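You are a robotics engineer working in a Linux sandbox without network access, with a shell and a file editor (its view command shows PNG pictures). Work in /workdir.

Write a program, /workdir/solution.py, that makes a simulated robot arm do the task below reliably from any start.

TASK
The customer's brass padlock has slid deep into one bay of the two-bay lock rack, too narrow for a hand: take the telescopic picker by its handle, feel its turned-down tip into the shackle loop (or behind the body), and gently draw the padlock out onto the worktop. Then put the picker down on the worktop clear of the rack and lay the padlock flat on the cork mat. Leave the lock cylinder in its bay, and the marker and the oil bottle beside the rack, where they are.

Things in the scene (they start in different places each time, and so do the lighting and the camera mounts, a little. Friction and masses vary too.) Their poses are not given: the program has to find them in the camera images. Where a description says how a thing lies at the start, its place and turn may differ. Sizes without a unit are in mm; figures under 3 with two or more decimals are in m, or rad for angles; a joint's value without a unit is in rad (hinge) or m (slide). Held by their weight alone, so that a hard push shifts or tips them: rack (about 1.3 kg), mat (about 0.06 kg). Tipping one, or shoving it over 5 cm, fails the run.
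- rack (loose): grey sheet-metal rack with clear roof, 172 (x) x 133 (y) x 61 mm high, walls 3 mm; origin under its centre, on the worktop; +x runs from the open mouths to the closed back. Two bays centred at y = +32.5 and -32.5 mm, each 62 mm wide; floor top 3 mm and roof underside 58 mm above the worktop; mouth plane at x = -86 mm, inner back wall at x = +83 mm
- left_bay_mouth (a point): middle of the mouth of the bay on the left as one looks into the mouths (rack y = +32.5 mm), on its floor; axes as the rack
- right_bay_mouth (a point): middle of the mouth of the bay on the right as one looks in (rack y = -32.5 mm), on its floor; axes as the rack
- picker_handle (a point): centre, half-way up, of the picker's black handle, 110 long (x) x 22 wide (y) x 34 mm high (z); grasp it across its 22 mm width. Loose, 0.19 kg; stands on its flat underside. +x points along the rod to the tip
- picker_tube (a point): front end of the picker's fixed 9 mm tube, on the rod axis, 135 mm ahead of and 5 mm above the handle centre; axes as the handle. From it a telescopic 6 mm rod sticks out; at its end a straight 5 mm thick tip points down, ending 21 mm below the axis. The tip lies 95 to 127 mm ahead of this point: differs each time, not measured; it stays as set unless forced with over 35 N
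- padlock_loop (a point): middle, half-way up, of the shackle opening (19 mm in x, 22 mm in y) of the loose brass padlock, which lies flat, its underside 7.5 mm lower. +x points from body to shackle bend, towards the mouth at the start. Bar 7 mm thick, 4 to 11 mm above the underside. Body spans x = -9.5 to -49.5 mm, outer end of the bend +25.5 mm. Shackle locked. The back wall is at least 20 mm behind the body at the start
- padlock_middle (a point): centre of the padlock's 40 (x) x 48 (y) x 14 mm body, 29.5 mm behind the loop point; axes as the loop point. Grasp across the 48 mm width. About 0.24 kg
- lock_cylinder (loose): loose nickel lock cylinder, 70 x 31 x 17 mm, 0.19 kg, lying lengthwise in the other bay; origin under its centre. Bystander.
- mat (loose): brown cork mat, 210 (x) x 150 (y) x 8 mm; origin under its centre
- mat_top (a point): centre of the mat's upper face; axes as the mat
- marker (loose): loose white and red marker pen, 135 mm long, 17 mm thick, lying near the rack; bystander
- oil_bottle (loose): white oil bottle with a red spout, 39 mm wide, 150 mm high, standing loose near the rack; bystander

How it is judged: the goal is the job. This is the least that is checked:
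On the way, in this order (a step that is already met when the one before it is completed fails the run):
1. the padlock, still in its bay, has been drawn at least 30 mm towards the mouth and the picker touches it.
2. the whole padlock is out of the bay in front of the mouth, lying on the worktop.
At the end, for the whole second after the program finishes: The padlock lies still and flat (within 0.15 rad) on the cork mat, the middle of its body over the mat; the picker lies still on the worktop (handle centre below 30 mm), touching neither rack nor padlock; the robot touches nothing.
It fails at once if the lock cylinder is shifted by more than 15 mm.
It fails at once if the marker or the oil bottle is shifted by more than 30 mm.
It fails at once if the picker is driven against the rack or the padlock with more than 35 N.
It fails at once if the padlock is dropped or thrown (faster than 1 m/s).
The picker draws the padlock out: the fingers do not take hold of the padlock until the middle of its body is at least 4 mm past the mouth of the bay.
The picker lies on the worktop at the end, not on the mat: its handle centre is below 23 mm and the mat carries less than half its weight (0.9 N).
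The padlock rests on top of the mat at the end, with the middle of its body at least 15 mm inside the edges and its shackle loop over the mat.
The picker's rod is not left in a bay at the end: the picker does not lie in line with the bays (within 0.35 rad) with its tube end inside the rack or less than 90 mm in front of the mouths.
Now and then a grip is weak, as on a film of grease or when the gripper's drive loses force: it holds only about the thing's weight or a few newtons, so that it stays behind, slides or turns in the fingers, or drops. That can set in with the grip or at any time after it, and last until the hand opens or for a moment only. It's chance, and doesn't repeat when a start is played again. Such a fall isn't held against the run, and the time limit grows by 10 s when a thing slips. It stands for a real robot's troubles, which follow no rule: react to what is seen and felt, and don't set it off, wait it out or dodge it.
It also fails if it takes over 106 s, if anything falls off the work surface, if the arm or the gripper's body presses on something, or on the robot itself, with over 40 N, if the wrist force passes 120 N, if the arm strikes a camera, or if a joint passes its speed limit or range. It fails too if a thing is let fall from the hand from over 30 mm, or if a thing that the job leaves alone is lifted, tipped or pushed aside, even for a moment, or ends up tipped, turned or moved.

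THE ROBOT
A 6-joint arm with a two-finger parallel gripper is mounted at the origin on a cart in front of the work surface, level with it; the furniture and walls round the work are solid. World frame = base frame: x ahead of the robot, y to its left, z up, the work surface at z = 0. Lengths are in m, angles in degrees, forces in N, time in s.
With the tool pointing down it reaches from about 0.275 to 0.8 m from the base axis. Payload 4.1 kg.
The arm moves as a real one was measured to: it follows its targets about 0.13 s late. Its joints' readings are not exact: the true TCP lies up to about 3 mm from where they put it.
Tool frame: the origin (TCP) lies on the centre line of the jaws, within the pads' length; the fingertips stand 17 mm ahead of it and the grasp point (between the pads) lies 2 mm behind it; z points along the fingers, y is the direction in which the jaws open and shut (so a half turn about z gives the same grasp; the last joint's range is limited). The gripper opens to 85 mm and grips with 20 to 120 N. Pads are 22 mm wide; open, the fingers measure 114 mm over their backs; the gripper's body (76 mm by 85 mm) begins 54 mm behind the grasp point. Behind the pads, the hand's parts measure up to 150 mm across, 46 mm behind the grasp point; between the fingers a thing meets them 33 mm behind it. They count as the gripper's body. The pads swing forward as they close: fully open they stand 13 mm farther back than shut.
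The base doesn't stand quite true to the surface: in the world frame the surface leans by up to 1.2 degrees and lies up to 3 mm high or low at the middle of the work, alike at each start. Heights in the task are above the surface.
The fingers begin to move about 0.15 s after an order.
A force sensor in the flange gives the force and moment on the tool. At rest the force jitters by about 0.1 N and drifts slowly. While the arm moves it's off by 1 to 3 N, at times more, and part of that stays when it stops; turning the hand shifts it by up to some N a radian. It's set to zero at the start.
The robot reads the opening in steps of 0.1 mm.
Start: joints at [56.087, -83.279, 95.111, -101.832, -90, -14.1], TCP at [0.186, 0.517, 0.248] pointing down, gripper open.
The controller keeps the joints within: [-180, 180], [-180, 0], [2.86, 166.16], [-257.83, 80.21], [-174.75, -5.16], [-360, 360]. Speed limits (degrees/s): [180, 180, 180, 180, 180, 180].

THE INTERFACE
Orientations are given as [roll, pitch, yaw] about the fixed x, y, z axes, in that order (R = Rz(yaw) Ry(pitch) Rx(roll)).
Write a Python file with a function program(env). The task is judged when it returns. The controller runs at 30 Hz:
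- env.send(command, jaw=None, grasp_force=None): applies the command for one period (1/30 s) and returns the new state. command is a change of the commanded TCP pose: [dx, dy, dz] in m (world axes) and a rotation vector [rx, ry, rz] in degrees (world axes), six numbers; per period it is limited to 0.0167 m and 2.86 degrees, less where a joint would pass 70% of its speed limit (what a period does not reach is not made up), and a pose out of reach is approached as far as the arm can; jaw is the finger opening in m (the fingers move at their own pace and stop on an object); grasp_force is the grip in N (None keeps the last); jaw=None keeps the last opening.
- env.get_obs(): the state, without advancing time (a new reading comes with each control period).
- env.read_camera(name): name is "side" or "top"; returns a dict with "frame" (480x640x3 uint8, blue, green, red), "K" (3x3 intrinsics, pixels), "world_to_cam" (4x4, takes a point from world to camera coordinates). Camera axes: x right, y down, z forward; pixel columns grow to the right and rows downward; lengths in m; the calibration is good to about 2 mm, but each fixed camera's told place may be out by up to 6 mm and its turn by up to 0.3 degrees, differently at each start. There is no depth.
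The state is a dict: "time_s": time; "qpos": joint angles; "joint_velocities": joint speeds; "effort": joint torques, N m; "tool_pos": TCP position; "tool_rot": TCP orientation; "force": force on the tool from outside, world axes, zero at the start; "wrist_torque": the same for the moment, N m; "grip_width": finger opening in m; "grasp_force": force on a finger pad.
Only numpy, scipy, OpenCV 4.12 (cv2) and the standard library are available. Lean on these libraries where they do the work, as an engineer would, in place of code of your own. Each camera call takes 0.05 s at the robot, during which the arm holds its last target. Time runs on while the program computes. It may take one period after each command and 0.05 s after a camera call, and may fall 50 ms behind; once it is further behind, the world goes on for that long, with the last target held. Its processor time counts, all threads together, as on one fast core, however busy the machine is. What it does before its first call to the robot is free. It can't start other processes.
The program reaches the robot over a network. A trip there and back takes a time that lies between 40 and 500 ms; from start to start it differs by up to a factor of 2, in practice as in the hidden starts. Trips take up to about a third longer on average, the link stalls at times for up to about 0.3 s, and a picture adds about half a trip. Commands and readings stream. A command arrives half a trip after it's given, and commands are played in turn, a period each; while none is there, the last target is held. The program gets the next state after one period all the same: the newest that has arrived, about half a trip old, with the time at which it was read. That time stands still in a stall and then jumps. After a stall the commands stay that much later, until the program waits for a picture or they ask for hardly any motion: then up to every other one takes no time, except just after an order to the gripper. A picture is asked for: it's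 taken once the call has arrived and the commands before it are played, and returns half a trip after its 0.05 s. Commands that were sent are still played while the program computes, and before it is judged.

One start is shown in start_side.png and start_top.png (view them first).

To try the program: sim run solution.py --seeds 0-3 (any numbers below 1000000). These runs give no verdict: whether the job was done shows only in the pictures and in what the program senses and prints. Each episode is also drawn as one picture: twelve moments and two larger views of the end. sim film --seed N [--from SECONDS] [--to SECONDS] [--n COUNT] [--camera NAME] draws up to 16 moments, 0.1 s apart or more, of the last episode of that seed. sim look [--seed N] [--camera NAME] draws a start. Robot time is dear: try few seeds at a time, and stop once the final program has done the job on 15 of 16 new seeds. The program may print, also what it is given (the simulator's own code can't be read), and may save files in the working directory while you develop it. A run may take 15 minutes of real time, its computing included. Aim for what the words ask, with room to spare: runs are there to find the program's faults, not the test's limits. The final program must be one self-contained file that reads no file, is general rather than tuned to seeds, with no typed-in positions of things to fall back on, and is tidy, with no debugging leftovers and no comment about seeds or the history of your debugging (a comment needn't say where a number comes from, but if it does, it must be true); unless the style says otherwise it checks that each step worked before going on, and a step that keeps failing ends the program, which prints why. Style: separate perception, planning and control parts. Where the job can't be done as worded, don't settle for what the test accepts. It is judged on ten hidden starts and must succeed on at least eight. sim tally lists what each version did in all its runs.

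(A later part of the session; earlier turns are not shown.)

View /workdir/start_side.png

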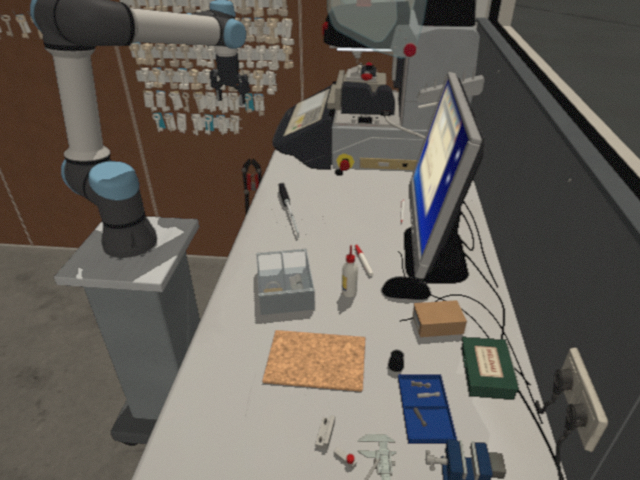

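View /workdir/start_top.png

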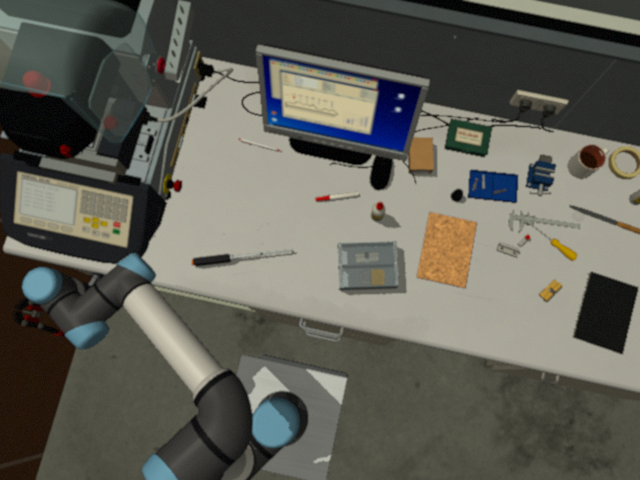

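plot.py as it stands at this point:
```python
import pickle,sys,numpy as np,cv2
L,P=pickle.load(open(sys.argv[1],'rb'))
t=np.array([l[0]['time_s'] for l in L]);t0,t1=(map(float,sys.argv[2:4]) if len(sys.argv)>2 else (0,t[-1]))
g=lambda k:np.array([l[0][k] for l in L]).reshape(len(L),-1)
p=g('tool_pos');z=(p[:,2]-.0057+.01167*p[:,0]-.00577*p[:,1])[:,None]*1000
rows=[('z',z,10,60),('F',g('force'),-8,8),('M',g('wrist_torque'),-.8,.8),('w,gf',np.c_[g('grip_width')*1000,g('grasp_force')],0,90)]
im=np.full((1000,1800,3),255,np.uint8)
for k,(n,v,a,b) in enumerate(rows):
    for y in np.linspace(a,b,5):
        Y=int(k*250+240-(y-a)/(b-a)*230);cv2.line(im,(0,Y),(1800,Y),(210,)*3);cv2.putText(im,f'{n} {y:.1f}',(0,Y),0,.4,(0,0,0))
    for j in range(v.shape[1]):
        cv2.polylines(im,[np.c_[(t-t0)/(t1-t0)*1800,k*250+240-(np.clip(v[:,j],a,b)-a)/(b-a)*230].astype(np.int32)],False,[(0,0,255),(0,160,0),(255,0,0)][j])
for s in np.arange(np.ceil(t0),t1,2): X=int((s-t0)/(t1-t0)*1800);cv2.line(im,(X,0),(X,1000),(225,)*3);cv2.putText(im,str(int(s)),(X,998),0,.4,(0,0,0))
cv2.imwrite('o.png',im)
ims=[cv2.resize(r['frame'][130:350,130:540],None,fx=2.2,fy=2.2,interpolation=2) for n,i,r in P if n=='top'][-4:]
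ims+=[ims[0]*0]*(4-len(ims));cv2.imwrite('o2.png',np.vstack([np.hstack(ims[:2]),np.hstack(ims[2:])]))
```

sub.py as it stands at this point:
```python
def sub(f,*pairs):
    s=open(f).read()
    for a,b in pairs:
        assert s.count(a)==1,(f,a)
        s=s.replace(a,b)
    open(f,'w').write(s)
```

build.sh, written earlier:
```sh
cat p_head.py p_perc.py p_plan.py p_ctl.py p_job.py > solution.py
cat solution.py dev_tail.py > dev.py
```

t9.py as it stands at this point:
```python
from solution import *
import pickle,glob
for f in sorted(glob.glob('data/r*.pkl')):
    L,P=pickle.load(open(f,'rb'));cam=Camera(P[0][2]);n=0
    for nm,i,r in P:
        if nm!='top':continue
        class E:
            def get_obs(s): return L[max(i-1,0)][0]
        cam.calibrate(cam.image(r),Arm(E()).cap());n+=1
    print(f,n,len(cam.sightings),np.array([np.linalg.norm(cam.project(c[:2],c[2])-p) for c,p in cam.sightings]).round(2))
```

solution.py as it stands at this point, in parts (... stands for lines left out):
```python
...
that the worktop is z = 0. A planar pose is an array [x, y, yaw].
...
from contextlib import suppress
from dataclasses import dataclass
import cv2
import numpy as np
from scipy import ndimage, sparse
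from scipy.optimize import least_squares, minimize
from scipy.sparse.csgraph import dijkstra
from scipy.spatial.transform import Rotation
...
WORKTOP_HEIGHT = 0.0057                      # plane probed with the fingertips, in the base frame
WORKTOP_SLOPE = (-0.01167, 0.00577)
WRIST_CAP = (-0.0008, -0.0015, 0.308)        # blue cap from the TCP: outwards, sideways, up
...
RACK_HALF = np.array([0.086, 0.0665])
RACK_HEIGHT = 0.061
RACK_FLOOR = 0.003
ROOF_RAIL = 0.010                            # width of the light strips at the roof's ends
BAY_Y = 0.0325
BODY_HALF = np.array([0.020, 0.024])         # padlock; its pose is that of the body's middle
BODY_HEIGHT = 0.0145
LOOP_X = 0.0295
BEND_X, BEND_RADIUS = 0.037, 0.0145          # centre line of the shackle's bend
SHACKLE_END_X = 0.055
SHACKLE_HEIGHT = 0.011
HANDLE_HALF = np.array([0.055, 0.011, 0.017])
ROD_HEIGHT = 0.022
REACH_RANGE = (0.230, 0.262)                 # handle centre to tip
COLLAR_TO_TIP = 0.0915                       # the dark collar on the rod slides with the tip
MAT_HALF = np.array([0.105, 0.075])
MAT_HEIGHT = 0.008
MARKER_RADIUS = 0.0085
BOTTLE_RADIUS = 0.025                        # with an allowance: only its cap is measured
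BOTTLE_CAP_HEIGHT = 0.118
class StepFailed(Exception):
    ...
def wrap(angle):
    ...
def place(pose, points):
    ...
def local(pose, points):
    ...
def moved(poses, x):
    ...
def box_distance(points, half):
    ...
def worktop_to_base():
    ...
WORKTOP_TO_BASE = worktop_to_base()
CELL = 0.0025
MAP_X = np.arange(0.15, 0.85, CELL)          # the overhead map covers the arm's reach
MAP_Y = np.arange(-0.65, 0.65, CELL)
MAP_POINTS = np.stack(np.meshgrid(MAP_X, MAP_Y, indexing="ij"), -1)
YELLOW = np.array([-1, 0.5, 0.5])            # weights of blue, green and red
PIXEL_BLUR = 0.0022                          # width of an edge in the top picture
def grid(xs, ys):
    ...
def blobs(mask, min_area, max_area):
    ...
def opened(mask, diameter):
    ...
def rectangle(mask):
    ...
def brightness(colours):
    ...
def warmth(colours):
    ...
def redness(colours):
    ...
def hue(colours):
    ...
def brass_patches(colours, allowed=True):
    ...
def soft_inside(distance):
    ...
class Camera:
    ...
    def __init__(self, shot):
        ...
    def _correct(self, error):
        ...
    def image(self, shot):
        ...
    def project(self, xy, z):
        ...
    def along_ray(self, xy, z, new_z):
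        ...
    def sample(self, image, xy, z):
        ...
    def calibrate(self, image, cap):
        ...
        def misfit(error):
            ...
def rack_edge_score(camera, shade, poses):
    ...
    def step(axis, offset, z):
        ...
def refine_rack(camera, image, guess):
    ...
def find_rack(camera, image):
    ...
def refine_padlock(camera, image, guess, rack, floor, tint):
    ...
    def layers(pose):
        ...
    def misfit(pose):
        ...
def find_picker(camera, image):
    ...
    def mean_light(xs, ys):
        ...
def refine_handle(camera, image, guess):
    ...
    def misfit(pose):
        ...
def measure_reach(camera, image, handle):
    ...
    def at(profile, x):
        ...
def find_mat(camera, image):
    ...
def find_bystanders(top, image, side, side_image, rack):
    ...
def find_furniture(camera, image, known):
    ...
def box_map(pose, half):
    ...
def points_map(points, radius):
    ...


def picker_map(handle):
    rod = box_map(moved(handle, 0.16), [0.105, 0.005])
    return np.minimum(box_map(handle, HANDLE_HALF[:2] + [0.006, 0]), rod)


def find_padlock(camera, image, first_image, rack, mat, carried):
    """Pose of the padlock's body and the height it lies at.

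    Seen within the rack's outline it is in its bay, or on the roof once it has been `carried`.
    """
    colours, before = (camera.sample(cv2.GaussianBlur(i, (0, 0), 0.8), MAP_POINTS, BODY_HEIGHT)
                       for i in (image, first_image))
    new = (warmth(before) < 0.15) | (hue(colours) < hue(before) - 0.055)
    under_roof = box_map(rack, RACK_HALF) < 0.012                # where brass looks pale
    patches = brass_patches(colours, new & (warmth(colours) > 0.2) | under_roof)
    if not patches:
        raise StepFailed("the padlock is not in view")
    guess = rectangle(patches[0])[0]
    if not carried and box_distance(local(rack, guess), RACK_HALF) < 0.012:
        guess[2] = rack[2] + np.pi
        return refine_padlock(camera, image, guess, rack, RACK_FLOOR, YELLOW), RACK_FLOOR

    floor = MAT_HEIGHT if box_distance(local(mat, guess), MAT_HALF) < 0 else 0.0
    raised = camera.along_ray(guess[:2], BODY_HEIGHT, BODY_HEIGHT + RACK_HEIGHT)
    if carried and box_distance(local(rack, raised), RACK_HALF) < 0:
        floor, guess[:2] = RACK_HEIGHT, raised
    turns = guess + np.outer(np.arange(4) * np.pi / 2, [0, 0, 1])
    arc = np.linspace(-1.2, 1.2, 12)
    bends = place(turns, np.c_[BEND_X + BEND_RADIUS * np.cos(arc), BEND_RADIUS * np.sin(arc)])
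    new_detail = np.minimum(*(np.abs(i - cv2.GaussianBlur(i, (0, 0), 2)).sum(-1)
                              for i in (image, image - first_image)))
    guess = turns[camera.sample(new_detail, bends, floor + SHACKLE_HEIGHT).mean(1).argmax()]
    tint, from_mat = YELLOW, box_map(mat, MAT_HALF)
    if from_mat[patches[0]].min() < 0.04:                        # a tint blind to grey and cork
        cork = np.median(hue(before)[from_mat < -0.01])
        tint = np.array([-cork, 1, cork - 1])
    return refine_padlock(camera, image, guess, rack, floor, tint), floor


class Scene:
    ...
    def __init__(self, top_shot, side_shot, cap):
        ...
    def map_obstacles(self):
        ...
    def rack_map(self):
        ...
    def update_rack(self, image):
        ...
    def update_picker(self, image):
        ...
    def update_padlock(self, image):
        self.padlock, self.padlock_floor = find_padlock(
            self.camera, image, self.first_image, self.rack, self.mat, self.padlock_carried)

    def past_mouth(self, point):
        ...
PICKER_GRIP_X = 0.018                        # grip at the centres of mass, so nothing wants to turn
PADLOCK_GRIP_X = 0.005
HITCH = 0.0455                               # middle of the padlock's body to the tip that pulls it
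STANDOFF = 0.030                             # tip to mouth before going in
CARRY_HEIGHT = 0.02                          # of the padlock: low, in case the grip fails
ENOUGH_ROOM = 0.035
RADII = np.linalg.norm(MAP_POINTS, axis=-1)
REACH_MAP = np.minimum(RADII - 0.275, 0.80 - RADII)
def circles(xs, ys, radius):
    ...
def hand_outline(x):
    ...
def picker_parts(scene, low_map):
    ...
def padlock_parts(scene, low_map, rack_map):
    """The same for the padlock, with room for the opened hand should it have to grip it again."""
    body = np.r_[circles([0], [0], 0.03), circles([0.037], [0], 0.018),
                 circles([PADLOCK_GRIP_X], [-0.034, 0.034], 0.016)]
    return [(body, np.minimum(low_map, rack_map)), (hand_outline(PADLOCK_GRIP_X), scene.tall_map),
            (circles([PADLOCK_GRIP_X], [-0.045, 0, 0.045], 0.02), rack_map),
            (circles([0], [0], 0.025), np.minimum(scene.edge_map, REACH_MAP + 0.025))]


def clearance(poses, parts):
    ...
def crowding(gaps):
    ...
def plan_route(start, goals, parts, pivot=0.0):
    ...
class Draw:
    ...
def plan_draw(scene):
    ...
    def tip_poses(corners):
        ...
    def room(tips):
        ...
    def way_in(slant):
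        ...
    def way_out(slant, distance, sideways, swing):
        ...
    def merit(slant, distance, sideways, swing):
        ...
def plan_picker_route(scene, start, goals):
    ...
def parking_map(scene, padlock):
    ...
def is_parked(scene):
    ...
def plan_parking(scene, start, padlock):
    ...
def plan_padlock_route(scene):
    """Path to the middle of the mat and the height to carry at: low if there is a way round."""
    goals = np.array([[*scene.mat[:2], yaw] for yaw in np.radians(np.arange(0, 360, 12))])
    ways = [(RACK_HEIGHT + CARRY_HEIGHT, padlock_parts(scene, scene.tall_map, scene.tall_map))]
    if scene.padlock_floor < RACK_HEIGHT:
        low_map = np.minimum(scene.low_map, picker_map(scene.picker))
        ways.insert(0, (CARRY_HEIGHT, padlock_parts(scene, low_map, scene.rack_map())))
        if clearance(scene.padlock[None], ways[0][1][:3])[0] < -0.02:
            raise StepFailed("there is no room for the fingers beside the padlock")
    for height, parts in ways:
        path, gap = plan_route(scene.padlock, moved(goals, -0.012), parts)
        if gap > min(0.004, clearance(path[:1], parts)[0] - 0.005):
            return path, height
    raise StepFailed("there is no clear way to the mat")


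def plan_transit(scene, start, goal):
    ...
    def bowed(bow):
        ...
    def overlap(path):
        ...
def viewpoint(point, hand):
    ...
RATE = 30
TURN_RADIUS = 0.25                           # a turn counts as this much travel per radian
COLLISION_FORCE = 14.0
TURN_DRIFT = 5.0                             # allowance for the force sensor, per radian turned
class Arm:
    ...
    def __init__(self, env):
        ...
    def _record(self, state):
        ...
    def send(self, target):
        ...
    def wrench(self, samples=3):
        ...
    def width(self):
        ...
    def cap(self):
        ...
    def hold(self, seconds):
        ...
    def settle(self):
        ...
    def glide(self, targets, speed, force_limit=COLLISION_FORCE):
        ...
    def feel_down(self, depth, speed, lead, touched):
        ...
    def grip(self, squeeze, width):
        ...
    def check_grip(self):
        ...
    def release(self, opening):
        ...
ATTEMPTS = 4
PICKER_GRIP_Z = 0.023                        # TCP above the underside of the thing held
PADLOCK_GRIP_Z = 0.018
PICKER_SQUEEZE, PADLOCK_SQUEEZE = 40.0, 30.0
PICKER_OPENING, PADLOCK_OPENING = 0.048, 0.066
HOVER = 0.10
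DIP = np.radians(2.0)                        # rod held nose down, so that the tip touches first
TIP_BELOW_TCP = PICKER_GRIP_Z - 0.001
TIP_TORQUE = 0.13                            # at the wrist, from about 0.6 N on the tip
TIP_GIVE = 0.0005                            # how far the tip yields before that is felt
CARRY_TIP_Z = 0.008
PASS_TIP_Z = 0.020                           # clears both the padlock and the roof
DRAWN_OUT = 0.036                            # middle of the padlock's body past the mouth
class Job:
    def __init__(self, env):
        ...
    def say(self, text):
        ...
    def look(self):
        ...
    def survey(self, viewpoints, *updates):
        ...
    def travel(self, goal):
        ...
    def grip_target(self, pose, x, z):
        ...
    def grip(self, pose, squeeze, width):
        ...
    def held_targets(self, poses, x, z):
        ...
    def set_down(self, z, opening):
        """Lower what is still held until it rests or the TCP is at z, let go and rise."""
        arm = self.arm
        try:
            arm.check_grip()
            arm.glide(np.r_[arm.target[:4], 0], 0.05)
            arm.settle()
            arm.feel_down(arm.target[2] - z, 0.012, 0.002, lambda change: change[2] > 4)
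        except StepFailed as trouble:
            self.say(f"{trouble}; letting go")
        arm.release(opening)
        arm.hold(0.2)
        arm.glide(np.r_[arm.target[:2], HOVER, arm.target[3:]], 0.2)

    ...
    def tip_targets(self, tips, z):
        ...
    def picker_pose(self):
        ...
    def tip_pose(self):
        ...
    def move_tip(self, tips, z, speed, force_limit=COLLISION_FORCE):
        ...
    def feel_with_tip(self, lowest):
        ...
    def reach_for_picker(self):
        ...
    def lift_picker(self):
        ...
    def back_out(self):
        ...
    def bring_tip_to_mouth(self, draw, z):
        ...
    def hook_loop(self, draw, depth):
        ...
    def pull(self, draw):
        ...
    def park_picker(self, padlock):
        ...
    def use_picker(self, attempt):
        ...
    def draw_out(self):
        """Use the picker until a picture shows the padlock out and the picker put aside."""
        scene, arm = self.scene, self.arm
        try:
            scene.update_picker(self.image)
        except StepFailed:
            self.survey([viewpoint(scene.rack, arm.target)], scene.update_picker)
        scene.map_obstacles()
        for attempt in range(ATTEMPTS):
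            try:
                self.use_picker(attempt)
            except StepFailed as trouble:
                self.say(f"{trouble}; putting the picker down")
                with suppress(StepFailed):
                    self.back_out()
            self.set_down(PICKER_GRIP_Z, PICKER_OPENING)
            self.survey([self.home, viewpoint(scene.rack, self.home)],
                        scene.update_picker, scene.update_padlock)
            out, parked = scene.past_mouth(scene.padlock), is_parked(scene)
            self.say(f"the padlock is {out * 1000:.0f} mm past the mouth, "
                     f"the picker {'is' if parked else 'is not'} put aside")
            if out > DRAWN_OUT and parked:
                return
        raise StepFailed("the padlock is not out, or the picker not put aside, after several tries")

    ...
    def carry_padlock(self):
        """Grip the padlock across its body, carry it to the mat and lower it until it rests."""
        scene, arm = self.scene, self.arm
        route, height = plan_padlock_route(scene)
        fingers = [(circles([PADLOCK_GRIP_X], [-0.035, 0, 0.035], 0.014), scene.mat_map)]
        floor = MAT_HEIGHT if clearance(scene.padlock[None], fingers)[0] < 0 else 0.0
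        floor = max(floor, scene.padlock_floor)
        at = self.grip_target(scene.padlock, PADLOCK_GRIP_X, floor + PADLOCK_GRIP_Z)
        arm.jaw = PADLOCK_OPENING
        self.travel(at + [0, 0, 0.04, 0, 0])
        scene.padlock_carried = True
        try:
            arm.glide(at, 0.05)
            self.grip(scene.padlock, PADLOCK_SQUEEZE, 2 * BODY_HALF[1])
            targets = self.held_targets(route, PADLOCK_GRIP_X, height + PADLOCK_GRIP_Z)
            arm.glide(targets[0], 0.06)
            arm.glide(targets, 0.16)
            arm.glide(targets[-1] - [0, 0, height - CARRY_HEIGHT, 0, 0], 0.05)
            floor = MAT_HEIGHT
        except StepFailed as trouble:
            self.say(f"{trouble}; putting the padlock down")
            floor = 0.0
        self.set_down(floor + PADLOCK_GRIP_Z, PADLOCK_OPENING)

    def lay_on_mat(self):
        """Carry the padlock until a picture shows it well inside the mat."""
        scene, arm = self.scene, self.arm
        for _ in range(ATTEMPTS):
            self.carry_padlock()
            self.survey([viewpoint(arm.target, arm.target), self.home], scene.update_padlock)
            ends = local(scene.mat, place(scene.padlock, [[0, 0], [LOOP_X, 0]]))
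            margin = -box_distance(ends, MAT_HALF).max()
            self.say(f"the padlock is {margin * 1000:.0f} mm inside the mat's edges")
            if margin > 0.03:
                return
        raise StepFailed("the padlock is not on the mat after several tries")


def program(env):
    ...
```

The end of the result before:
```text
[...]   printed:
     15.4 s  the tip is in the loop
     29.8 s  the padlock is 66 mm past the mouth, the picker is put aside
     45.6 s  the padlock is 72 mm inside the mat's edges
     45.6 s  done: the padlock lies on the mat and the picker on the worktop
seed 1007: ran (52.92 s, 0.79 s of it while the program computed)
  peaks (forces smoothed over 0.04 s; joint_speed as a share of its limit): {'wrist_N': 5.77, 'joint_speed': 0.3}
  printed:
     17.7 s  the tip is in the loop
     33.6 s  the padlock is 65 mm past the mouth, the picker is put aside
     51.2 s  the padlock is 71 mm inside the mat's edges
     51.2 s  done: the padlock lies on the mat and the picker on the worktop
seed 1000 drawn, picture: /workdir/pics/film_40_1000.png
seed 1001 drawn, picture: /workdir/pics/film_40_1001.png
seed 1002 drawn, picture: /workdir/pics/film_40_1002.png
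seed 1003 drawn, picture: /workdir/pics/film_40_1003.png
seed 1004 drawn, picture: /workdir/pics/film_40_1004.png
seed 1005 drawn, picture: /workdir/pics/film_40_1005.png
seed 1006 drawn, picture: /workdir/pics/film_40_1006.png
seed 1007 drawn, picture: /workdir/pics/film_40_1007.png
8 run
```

```bash
cd /workdir; sim film --seed 1002 --from 34.2 --to 35.7 --n 16 --camera side; sim film --seed 1005 --from 6 --to 11 --n 12 --camera side; sim tally | tail -4
```

```text
picture: /workdir/pics/part_0_1002.png
picture: /workdir/pics/part_1_1005.png
version 8, f3.py: 1 runs, on seeds 18; peak wrist force 6 N, highest fall 10 mm, largest shift of a thing to be left alone 0 mm
version 9, f2.py: 1 runs, on seeds 2; peak wrist force 10 N, highest fall 5 mm, largest shift of a thing to be left alone 0 mm
version 10, f4.py: 1 runs, on seeds 15; peak wrist force 8 N, highest fall 8 mm, largest shift of a thing to be left alone 0 mm
version 11, solution.py as it stands: 8 runs, on seeds 1000-1007; peak wrist force 62 N, highest fall 0 mm, largest shift of a thing to be left alone 3 mm
```

View /workdir/pics/part_0_1002.png

View /workdir/pics/part_1_1005.png

```bash
cd /workdir; sim tally
```

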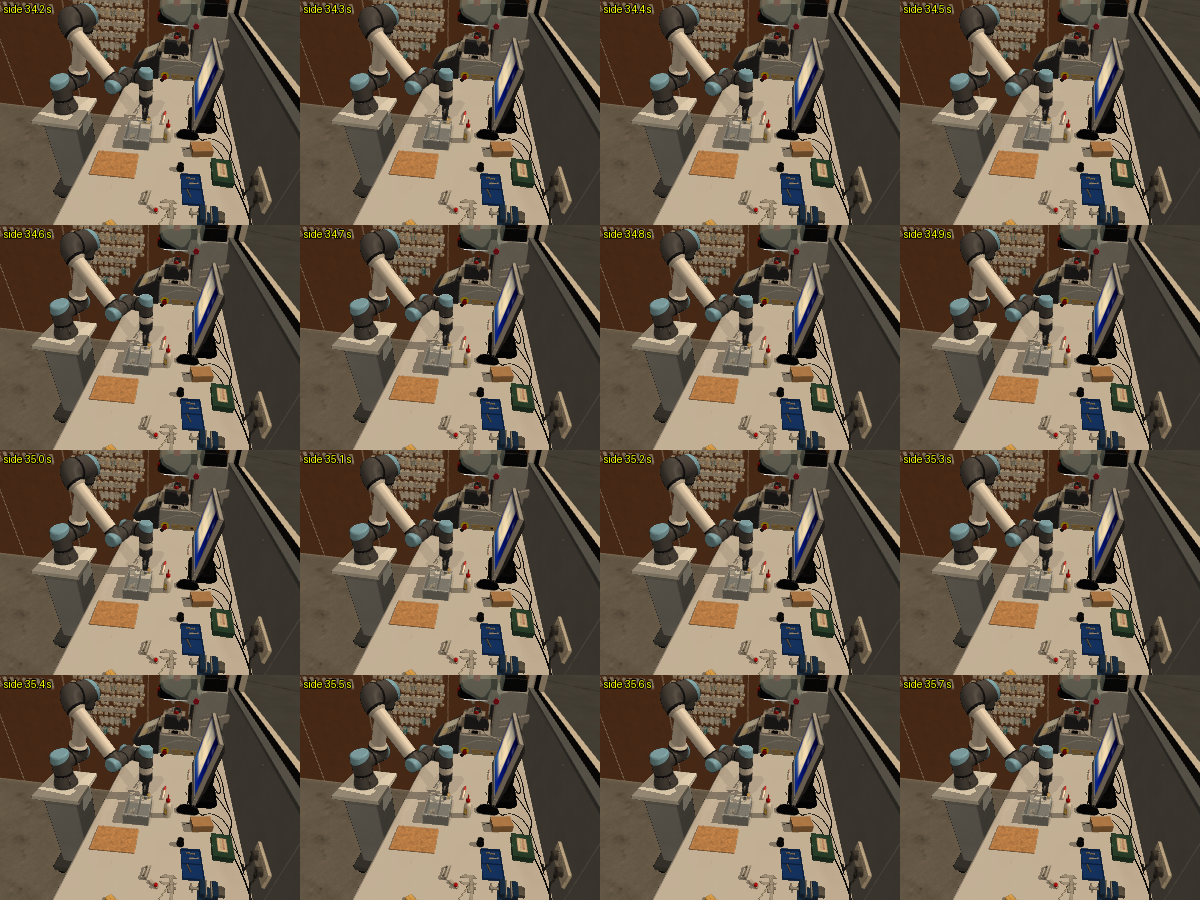

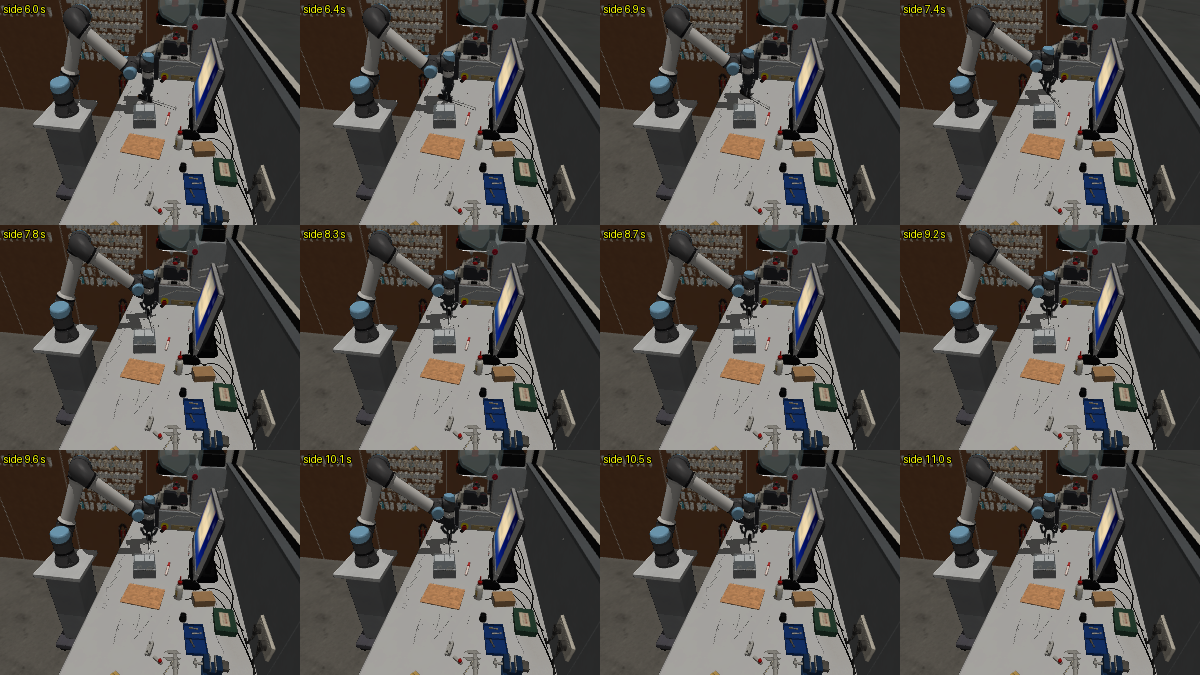

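```text
version 1, cap.py: 2 runs, on seeds 0-1; peak wrist force 0 N, highest fall 0 mm, largest shift of a thing to be left alone 0 mm
version 2, cap.py: 12 runs, on seeds 0-11; peak wrist force 0 N, highest fall 0 mm, largest shift of a thing to be left alone 0 mm
version 3, probe.py: 3 runs, on seeds 0-1,8; peak wrist force 95 N, highest fall 0 mm, largest shift of a thing to be left alone 0 mm
version 4, dev.py: 1 runs, on seeds 0; peak wrist force 9 N, highest fall 0 mm, largest shift of a thing to be left alone 0 mm
version 5, dev.py: 4 runs, on seeds 5-6,9-10; peak wrist force 16 N, highest fall 0 mm, largest shift of a thing to be left alone 0 mm
version 6, dev.py: 6 runs, on seeds 12-17; peak wrist force 30 N, highest fall 0 mm, largest shift of a thing to be left alone 0 mm
version 7, f1.py: 1 runs, on seeds 15; peak wrist force 6 N, highest fall 11 mm, largest shift of a thing to be left alone 0 mm
version 8, f3.py: 1 runs, on seeds 18; peak wrist force 6 N, highest fall 10 mm, largest shift of a thing to be left alone 0 mm
version 9, f2.py: 1 runs, on seeds 2; peak wrist force 10 N, highest fall 5 mm, largest shift of a thing to be left alone 0 mm
version 10, f4.py: 1 runs, on seeds 15; peak wrist force 8 N, highest fall 8 mm, largest shift of a thing to be left alone 0 mm
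version 11, solution.py as it stands: 8 runs, on seeds 1000-1007; peak wrist force 62 N, highest fall 0 mm, largest shift of a thing to be left alone 3 mm
```

```bash
cd /workdir; sim run dev.py --seeds 1002 | tee r.log; f=$(grep -o 'data/r[0-9]*.pkl' r.log); python3 plot.py $f; sim tally | tail -2
```

View /workdir/o2.png

```text
seed 1002: ran (53.47 s, 0.75 s of it while the program computed)
  peaks (forces smoothed over 0.04 s; joint_speed as a share of its limit): {'wrist_N': 64.06, 'joint_speed': 0.3}
  printed:
     15.6 s  the tip is in the loop
     30.1 s  the padlock is 62 mm past the mouth, the picker is put aside
     34.9 s  the grip is lost (opening 39 mm); putting the padlock down
     34.9 s  the grip is lost (opening 39 mm); letting go
     37.9 s  the padlock is -298 mm inside the mat's edges
     51.9 s  the padlock is 65 mm inside the mat's edges
     51.9 s  done: the padlock lies on the mat and the picker on the worktop
    data/r186835.pkl
seed 1002 drawn, picture: /workdir/pics/film_41_1002.png
1 run
version 11, solution.py as it stands: 8 runs, on seeds 1000-1007; peak wrist force 62 N, highest fall 0 mm, largest shift of a thing to be left alone 3 mm
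version 12, dev.py: 1 runs, on seeds 1002; peak wrist force 64 N, highest fall 0 mm, largest shift of a thing to be left alone 3 mm
```

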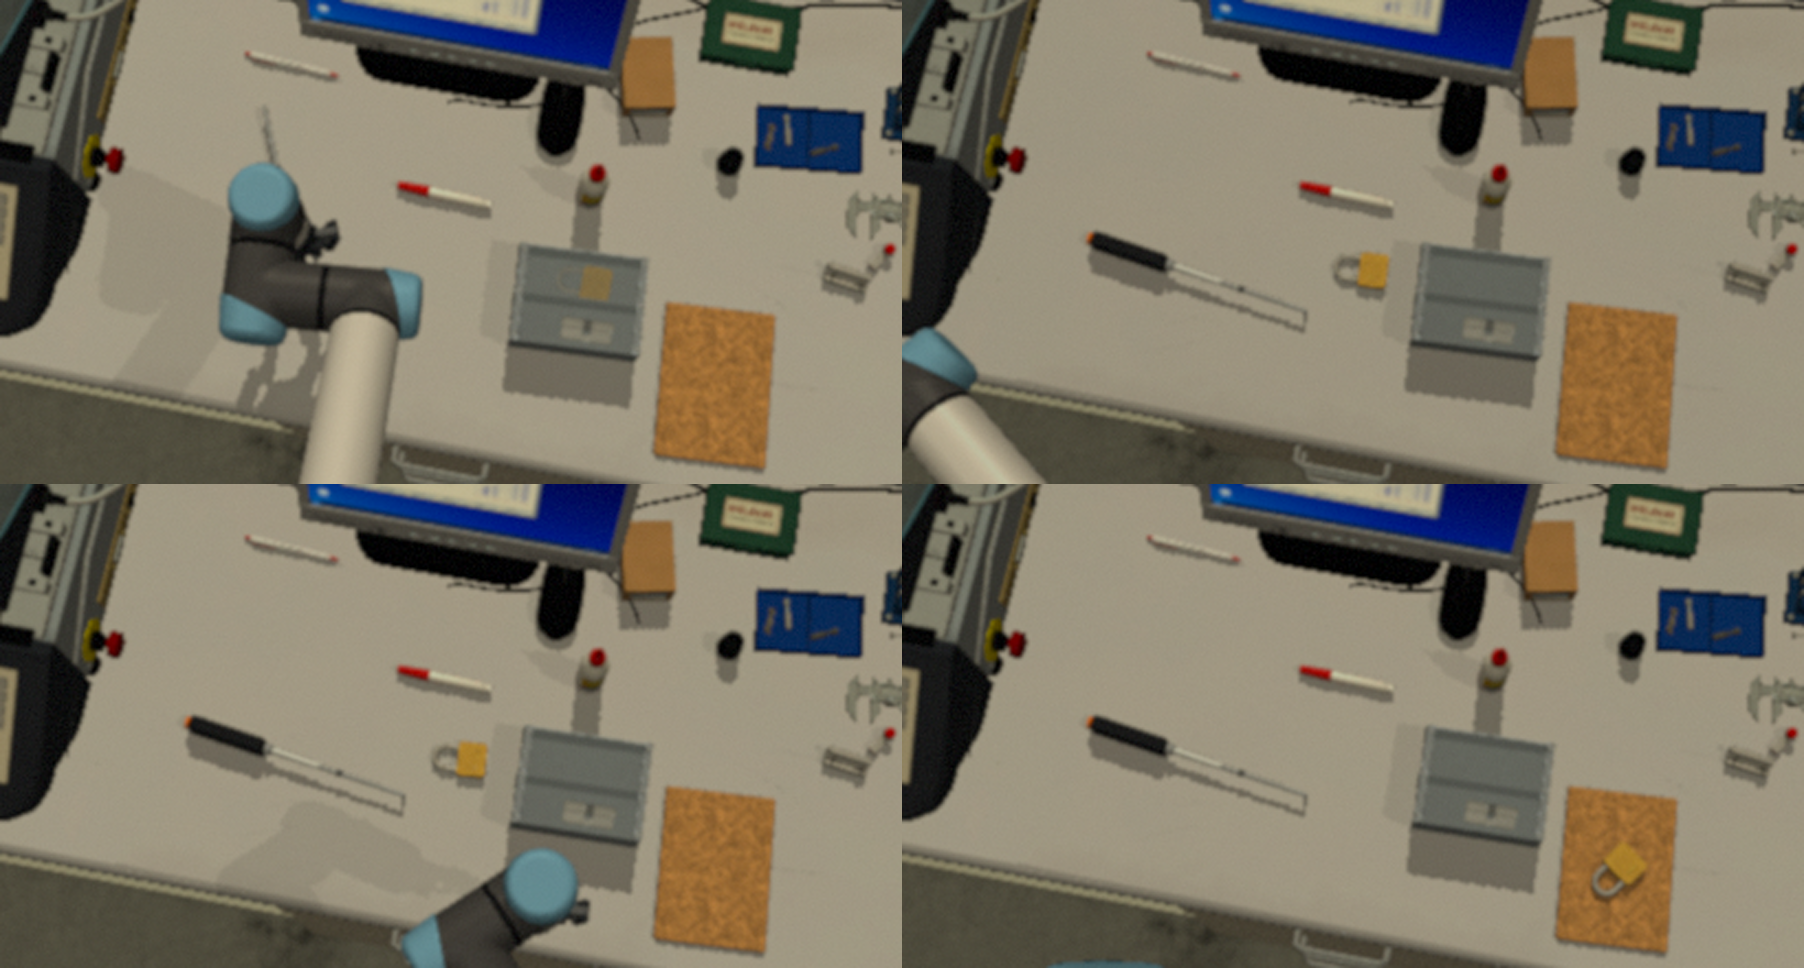

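```bash
cd /workdir; python3 - <<'E'
from sub import sub
sub('p_perc.py',
('''def find_padlock(camera, image, first_image, rack, mat, carried):
    """Pose of the padlock's body and the height it lies at.

''','''def find_padlock(camera, image, first_image, rack, mat, heading, carried):
    """Pose of the padlock's body and the height it lies at.

    The body's long side and the last known `heading` tell which way the faint shackle points.
'''),
('''    arc = np.linspace(-1.2, 1.2, 12)
    bends = place(turns, np.c_[BEND_X + BEND_RADIUS * np.cos(arc), BEND_RADIUS * np.sin(arc)])
    new_detail = np.minimum(*(np.abs(i - cv2.GaussianBlur(i, (0, 0), 2)).sum(-1)
                              for i in (image, image - first_image)))
    guess = turns[camera.sample(new_detail, bends, floor + SHACKLE_HEIGHT).mean(1).argmax()]
''','''    sizes = np.array([local(turn, MAP_POINTS[patches[0]]).std(0) * np.sqrt(12) for turn in turns])
    wider = (sizes[:, 1] - sizes[:, 0]) / (2 * (BODY_HALF[1] - BODY_HALF[0]))
    guess = turns[np.argmax(wider + 1.5 * np.cos(turns[:, 2] - heading))]
'''),
('''        self.padlock, self.padlock_floor = find_padlock(
            self.camera, image, self.first_image, self.rack, self.mat, self.padlock_carried)
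''','''        heading = self.padlock[2] if self.padlock_carried else self.rack[2] + np.pi
        self.padlock, self.padlock_floor = find_padlock(
            self.camera, image, self.first_image, self.rack, self.mat, heading,
            self.padlock_carried)
'''))
sub('p_plan.py',('[-0.045, 0, 0.045], 0.02)','[-0.046, 0, 0.046], 0.023)'),('[0] < -0.02:','[0] < -0.008:'))
sub('p_job.py',
('''            arm.glide(at, 0.05)
''','''            arm.glide(at + [0, 0, BODY_HEIGHT, 0, 0], 0.06)
            arm.settle()
            if arm.feel_down(BODY_HEIGHT, 0.015, 0.0025, lambda change: change[2] > 5) is not None:
                raise StepFailed("the fingers have landed on something")
'''),
('''            self.say(f"{trouble}; putting the padlock down")
            floor = 0.0
        self.set_down(''','''            self.say(f"{trouble}; breaking off")
            floor = 0.0
        if arm.held_width:
            scene.padlock[2] = arm.target[3] - self.hand_turn
        self.set_down('''),
('''        try:
            arm.check_grip()
            arm.glide(np.r_[arm.target[:4], 0], 0.05)
            arm.settle()
            arm.feel_down(arm.target[2] - z, 0.012, 0.002, lambda change: change[2] > 4)
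''','''        try:
            if arm.held_width:
                arm.check_grip()
                arm.glide(np.r_[arm.target[:4], 0], 0.05)
                arm.settle()
                arm.feel_down(arm.target[2] - z, 0.012, 0.002, lambda change: change[2] > 4)
'''),
('self.say(f"{trouble}; putting the picker down")','self.say(f"{trouble}; breaking off")'),
('''            self.say(f"the padlock is {margin * 1000:.0f} mm inside the mat's edges")
''','''            self.say(f"the padlock is {abs(margin) * 1000:.0f} mm "
                     f"{'inside' if margin > 0 else 'outside'} the mat's edges")
'''))
E
sh build.sh; python3 -m pyflakes solution.py; awk 'length>100' solution.py; cat > t10.py <<'E'
from solution import *
import pickle,glob
R=[]
for f in sorted(glob.glob('data/r*.pkl')):
    L,P=pickle.load(open(f,'rb'));T=[r for n,i,r in P if n=='top']
    cam=Camera(T[0]);i0=cam.image(T[0]);mat=find_mat(cam,i0);rack=find_rack(cam,i0)
    for t in T[2:]:
        im=cam.image(t)
        try:p,fl=find_padlock(cam,im,i0,rack,mat,rack[2]+np.pi,False)
        except StepFailed as e: print(f,e);continue
        if fl==RACK_FLOOR and local(rack,p)[0]>0: continue
        p2,_=find_padlock(cam,im,i0,rack,mat,p[2]+np.radians(75),False)
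        if abs(wrap(p2[2]-p[2]))>.1: print('hint 75 deg off flips',f,fl)
        a=np.clip(cam.sample(im,place(p,grid(np.arange(-.05,.07,.0006),np.arange(-.05,.05,.0006))),.017)*180,0,255).astype(np.uint8);cv2.rectangle(a,(43,50),(123,117),(255,0,0));R.append(a)
R+=[R[0]*0]*(-len(R)%11)
cv2.imwrite('o.png',np.vstack([np.hstack(R[i:i+11]) for i in range(0,len(R),11)]))
E
python3 t3.py 0 | cut -c30- ; python3 t3.py 100 | cut -c30-;python3 t10.py
```

View /workdir/o.png

```text
route gap 0.023 turn -107.0 1 pull gap 0.022 [-0.182 -0.05 ] [  0. -10.] 0.02 4 0.02 True [0.032]
route gap 0.024 turn -37.0 1 pull gap 0.103 [-0.216 -0.033] [0. 0.] 0.02 3 0.032 True [0.037]
route gap 0.023 turn 160.0 1 pull gap 0.078 [-0.216 -0.033] [0. 0.] 0.02 5 0.034 True [0.03]
route gap 0.023 turn -10.0 1 pull gap 0.087 [-0.196 -0.032] [0. 0.] 0.02 4 0.025 True [0.03]
route gap 0.024 turn -66.0 1 pull gap 0.054 [-0.196 -0.032] [ 0. 30.] 0.02 4 0.027 True [0.03]
route gap 0.019 turn 170.0 1 pull gap 0.044 [-0.196 -0.003] [9. 9.] 0.02 5 0.029 True [0.028]
route gap 0.023 turn -30.0 1 pull gap 0.035 [-0.216  0.014] [ 0. 30.] 0.02 4 0.026 True [0.03]
route gap 0.025 turn -132.0 2 pull gap 0.066 [-0.197 -0.033] [0. 0.] 0.02 4 0.031 True [0.035]
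route gap 0.023 turn -45.0 1 pull gap 0.039 [-0.196  0.032] [ 0. 10.] 0.02 4 0.03 True [0.042]
route gap 0.025 turn -30.0 1 pull gap 0.043 [-0.197  0.032] [0. 0.] 0.02 5 0.015 True [0.034]
 route gap 0.023 turn -36.0 2 pull gap 0.036 [-0.181 -0.015] [12. 12.] 0.02 6 0.012 True [0.034]
 route gap 0.024 turn -67.0 2 pull gap 0.036 [-0.196  0.033] [  0. -30.] 0.02 4 0.028 True [0.028]
] route gap 0.023 turn -57.0 3 pull gap 0.039 [-0.216 -0.032] [0. 0.] 0.02 4 0.032 True [0.037]
] route gap 0.023 turn -93.0 1 pull gap 0.051 [-0.196 -0.033] [0. 0.] 0.02 4 0.026 True [0.038]
] route gap 0.023 turn -95.0 1 pull gap 0.077 [-0.196  0.033] [0. 0.] 0.02 5 0.03 True [0.038]
] route gap 0.024 turn 23.0 2 pull gap 0.025 [-0.181 -0.002] [9. 9.] 0.02 4 0.02 True [0.031]
] route gap 0.024 turn -163.0 1 pull gap 0.075 [-0.196 -0.032] [0. 0.] 0.02 4 0.021 True [0.032]
] route gap 0.024 turn -136.0 2 pull gap 0.065 [-0.197  0.014] [0. 0.] 0.02 4 0.025 True [0.032]
] route gap 0.023 turn 149.0 1 pull gap 0.043 [-0.216 -0.002] [0. 0.] 0.02 5 0.029 True [0.03]
] route gap 0.023 turn 160.0 1 pull gap 0.078 [-0.216 -0.033] [0. 0.] 0.02 5 0.034 True [0.03]
] route gap 0.023 turn -107.0 1 pull gap 0.022 [-0.182 -0.05 ] [  0. -10.] 0.02 4 0.02 True [0.032]
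] route gap 0.023 turn -36.0 2 pull gap 0.036 [-0.181 -0.015] [12. 12.] 0.02 6 0.012 True [0.034]
] route gap 0.023 turn -30.0 1 pull gap 0.035 [-0.216  0.014] [ 0. 30.] 0.02 4 0.026 True [0.03]
] route gap 0.025 turn -30.0 1 pull gap 0.043 [-0.197  0.032] [0. 0.] 0.02 5 0.015 True [0.034]
```

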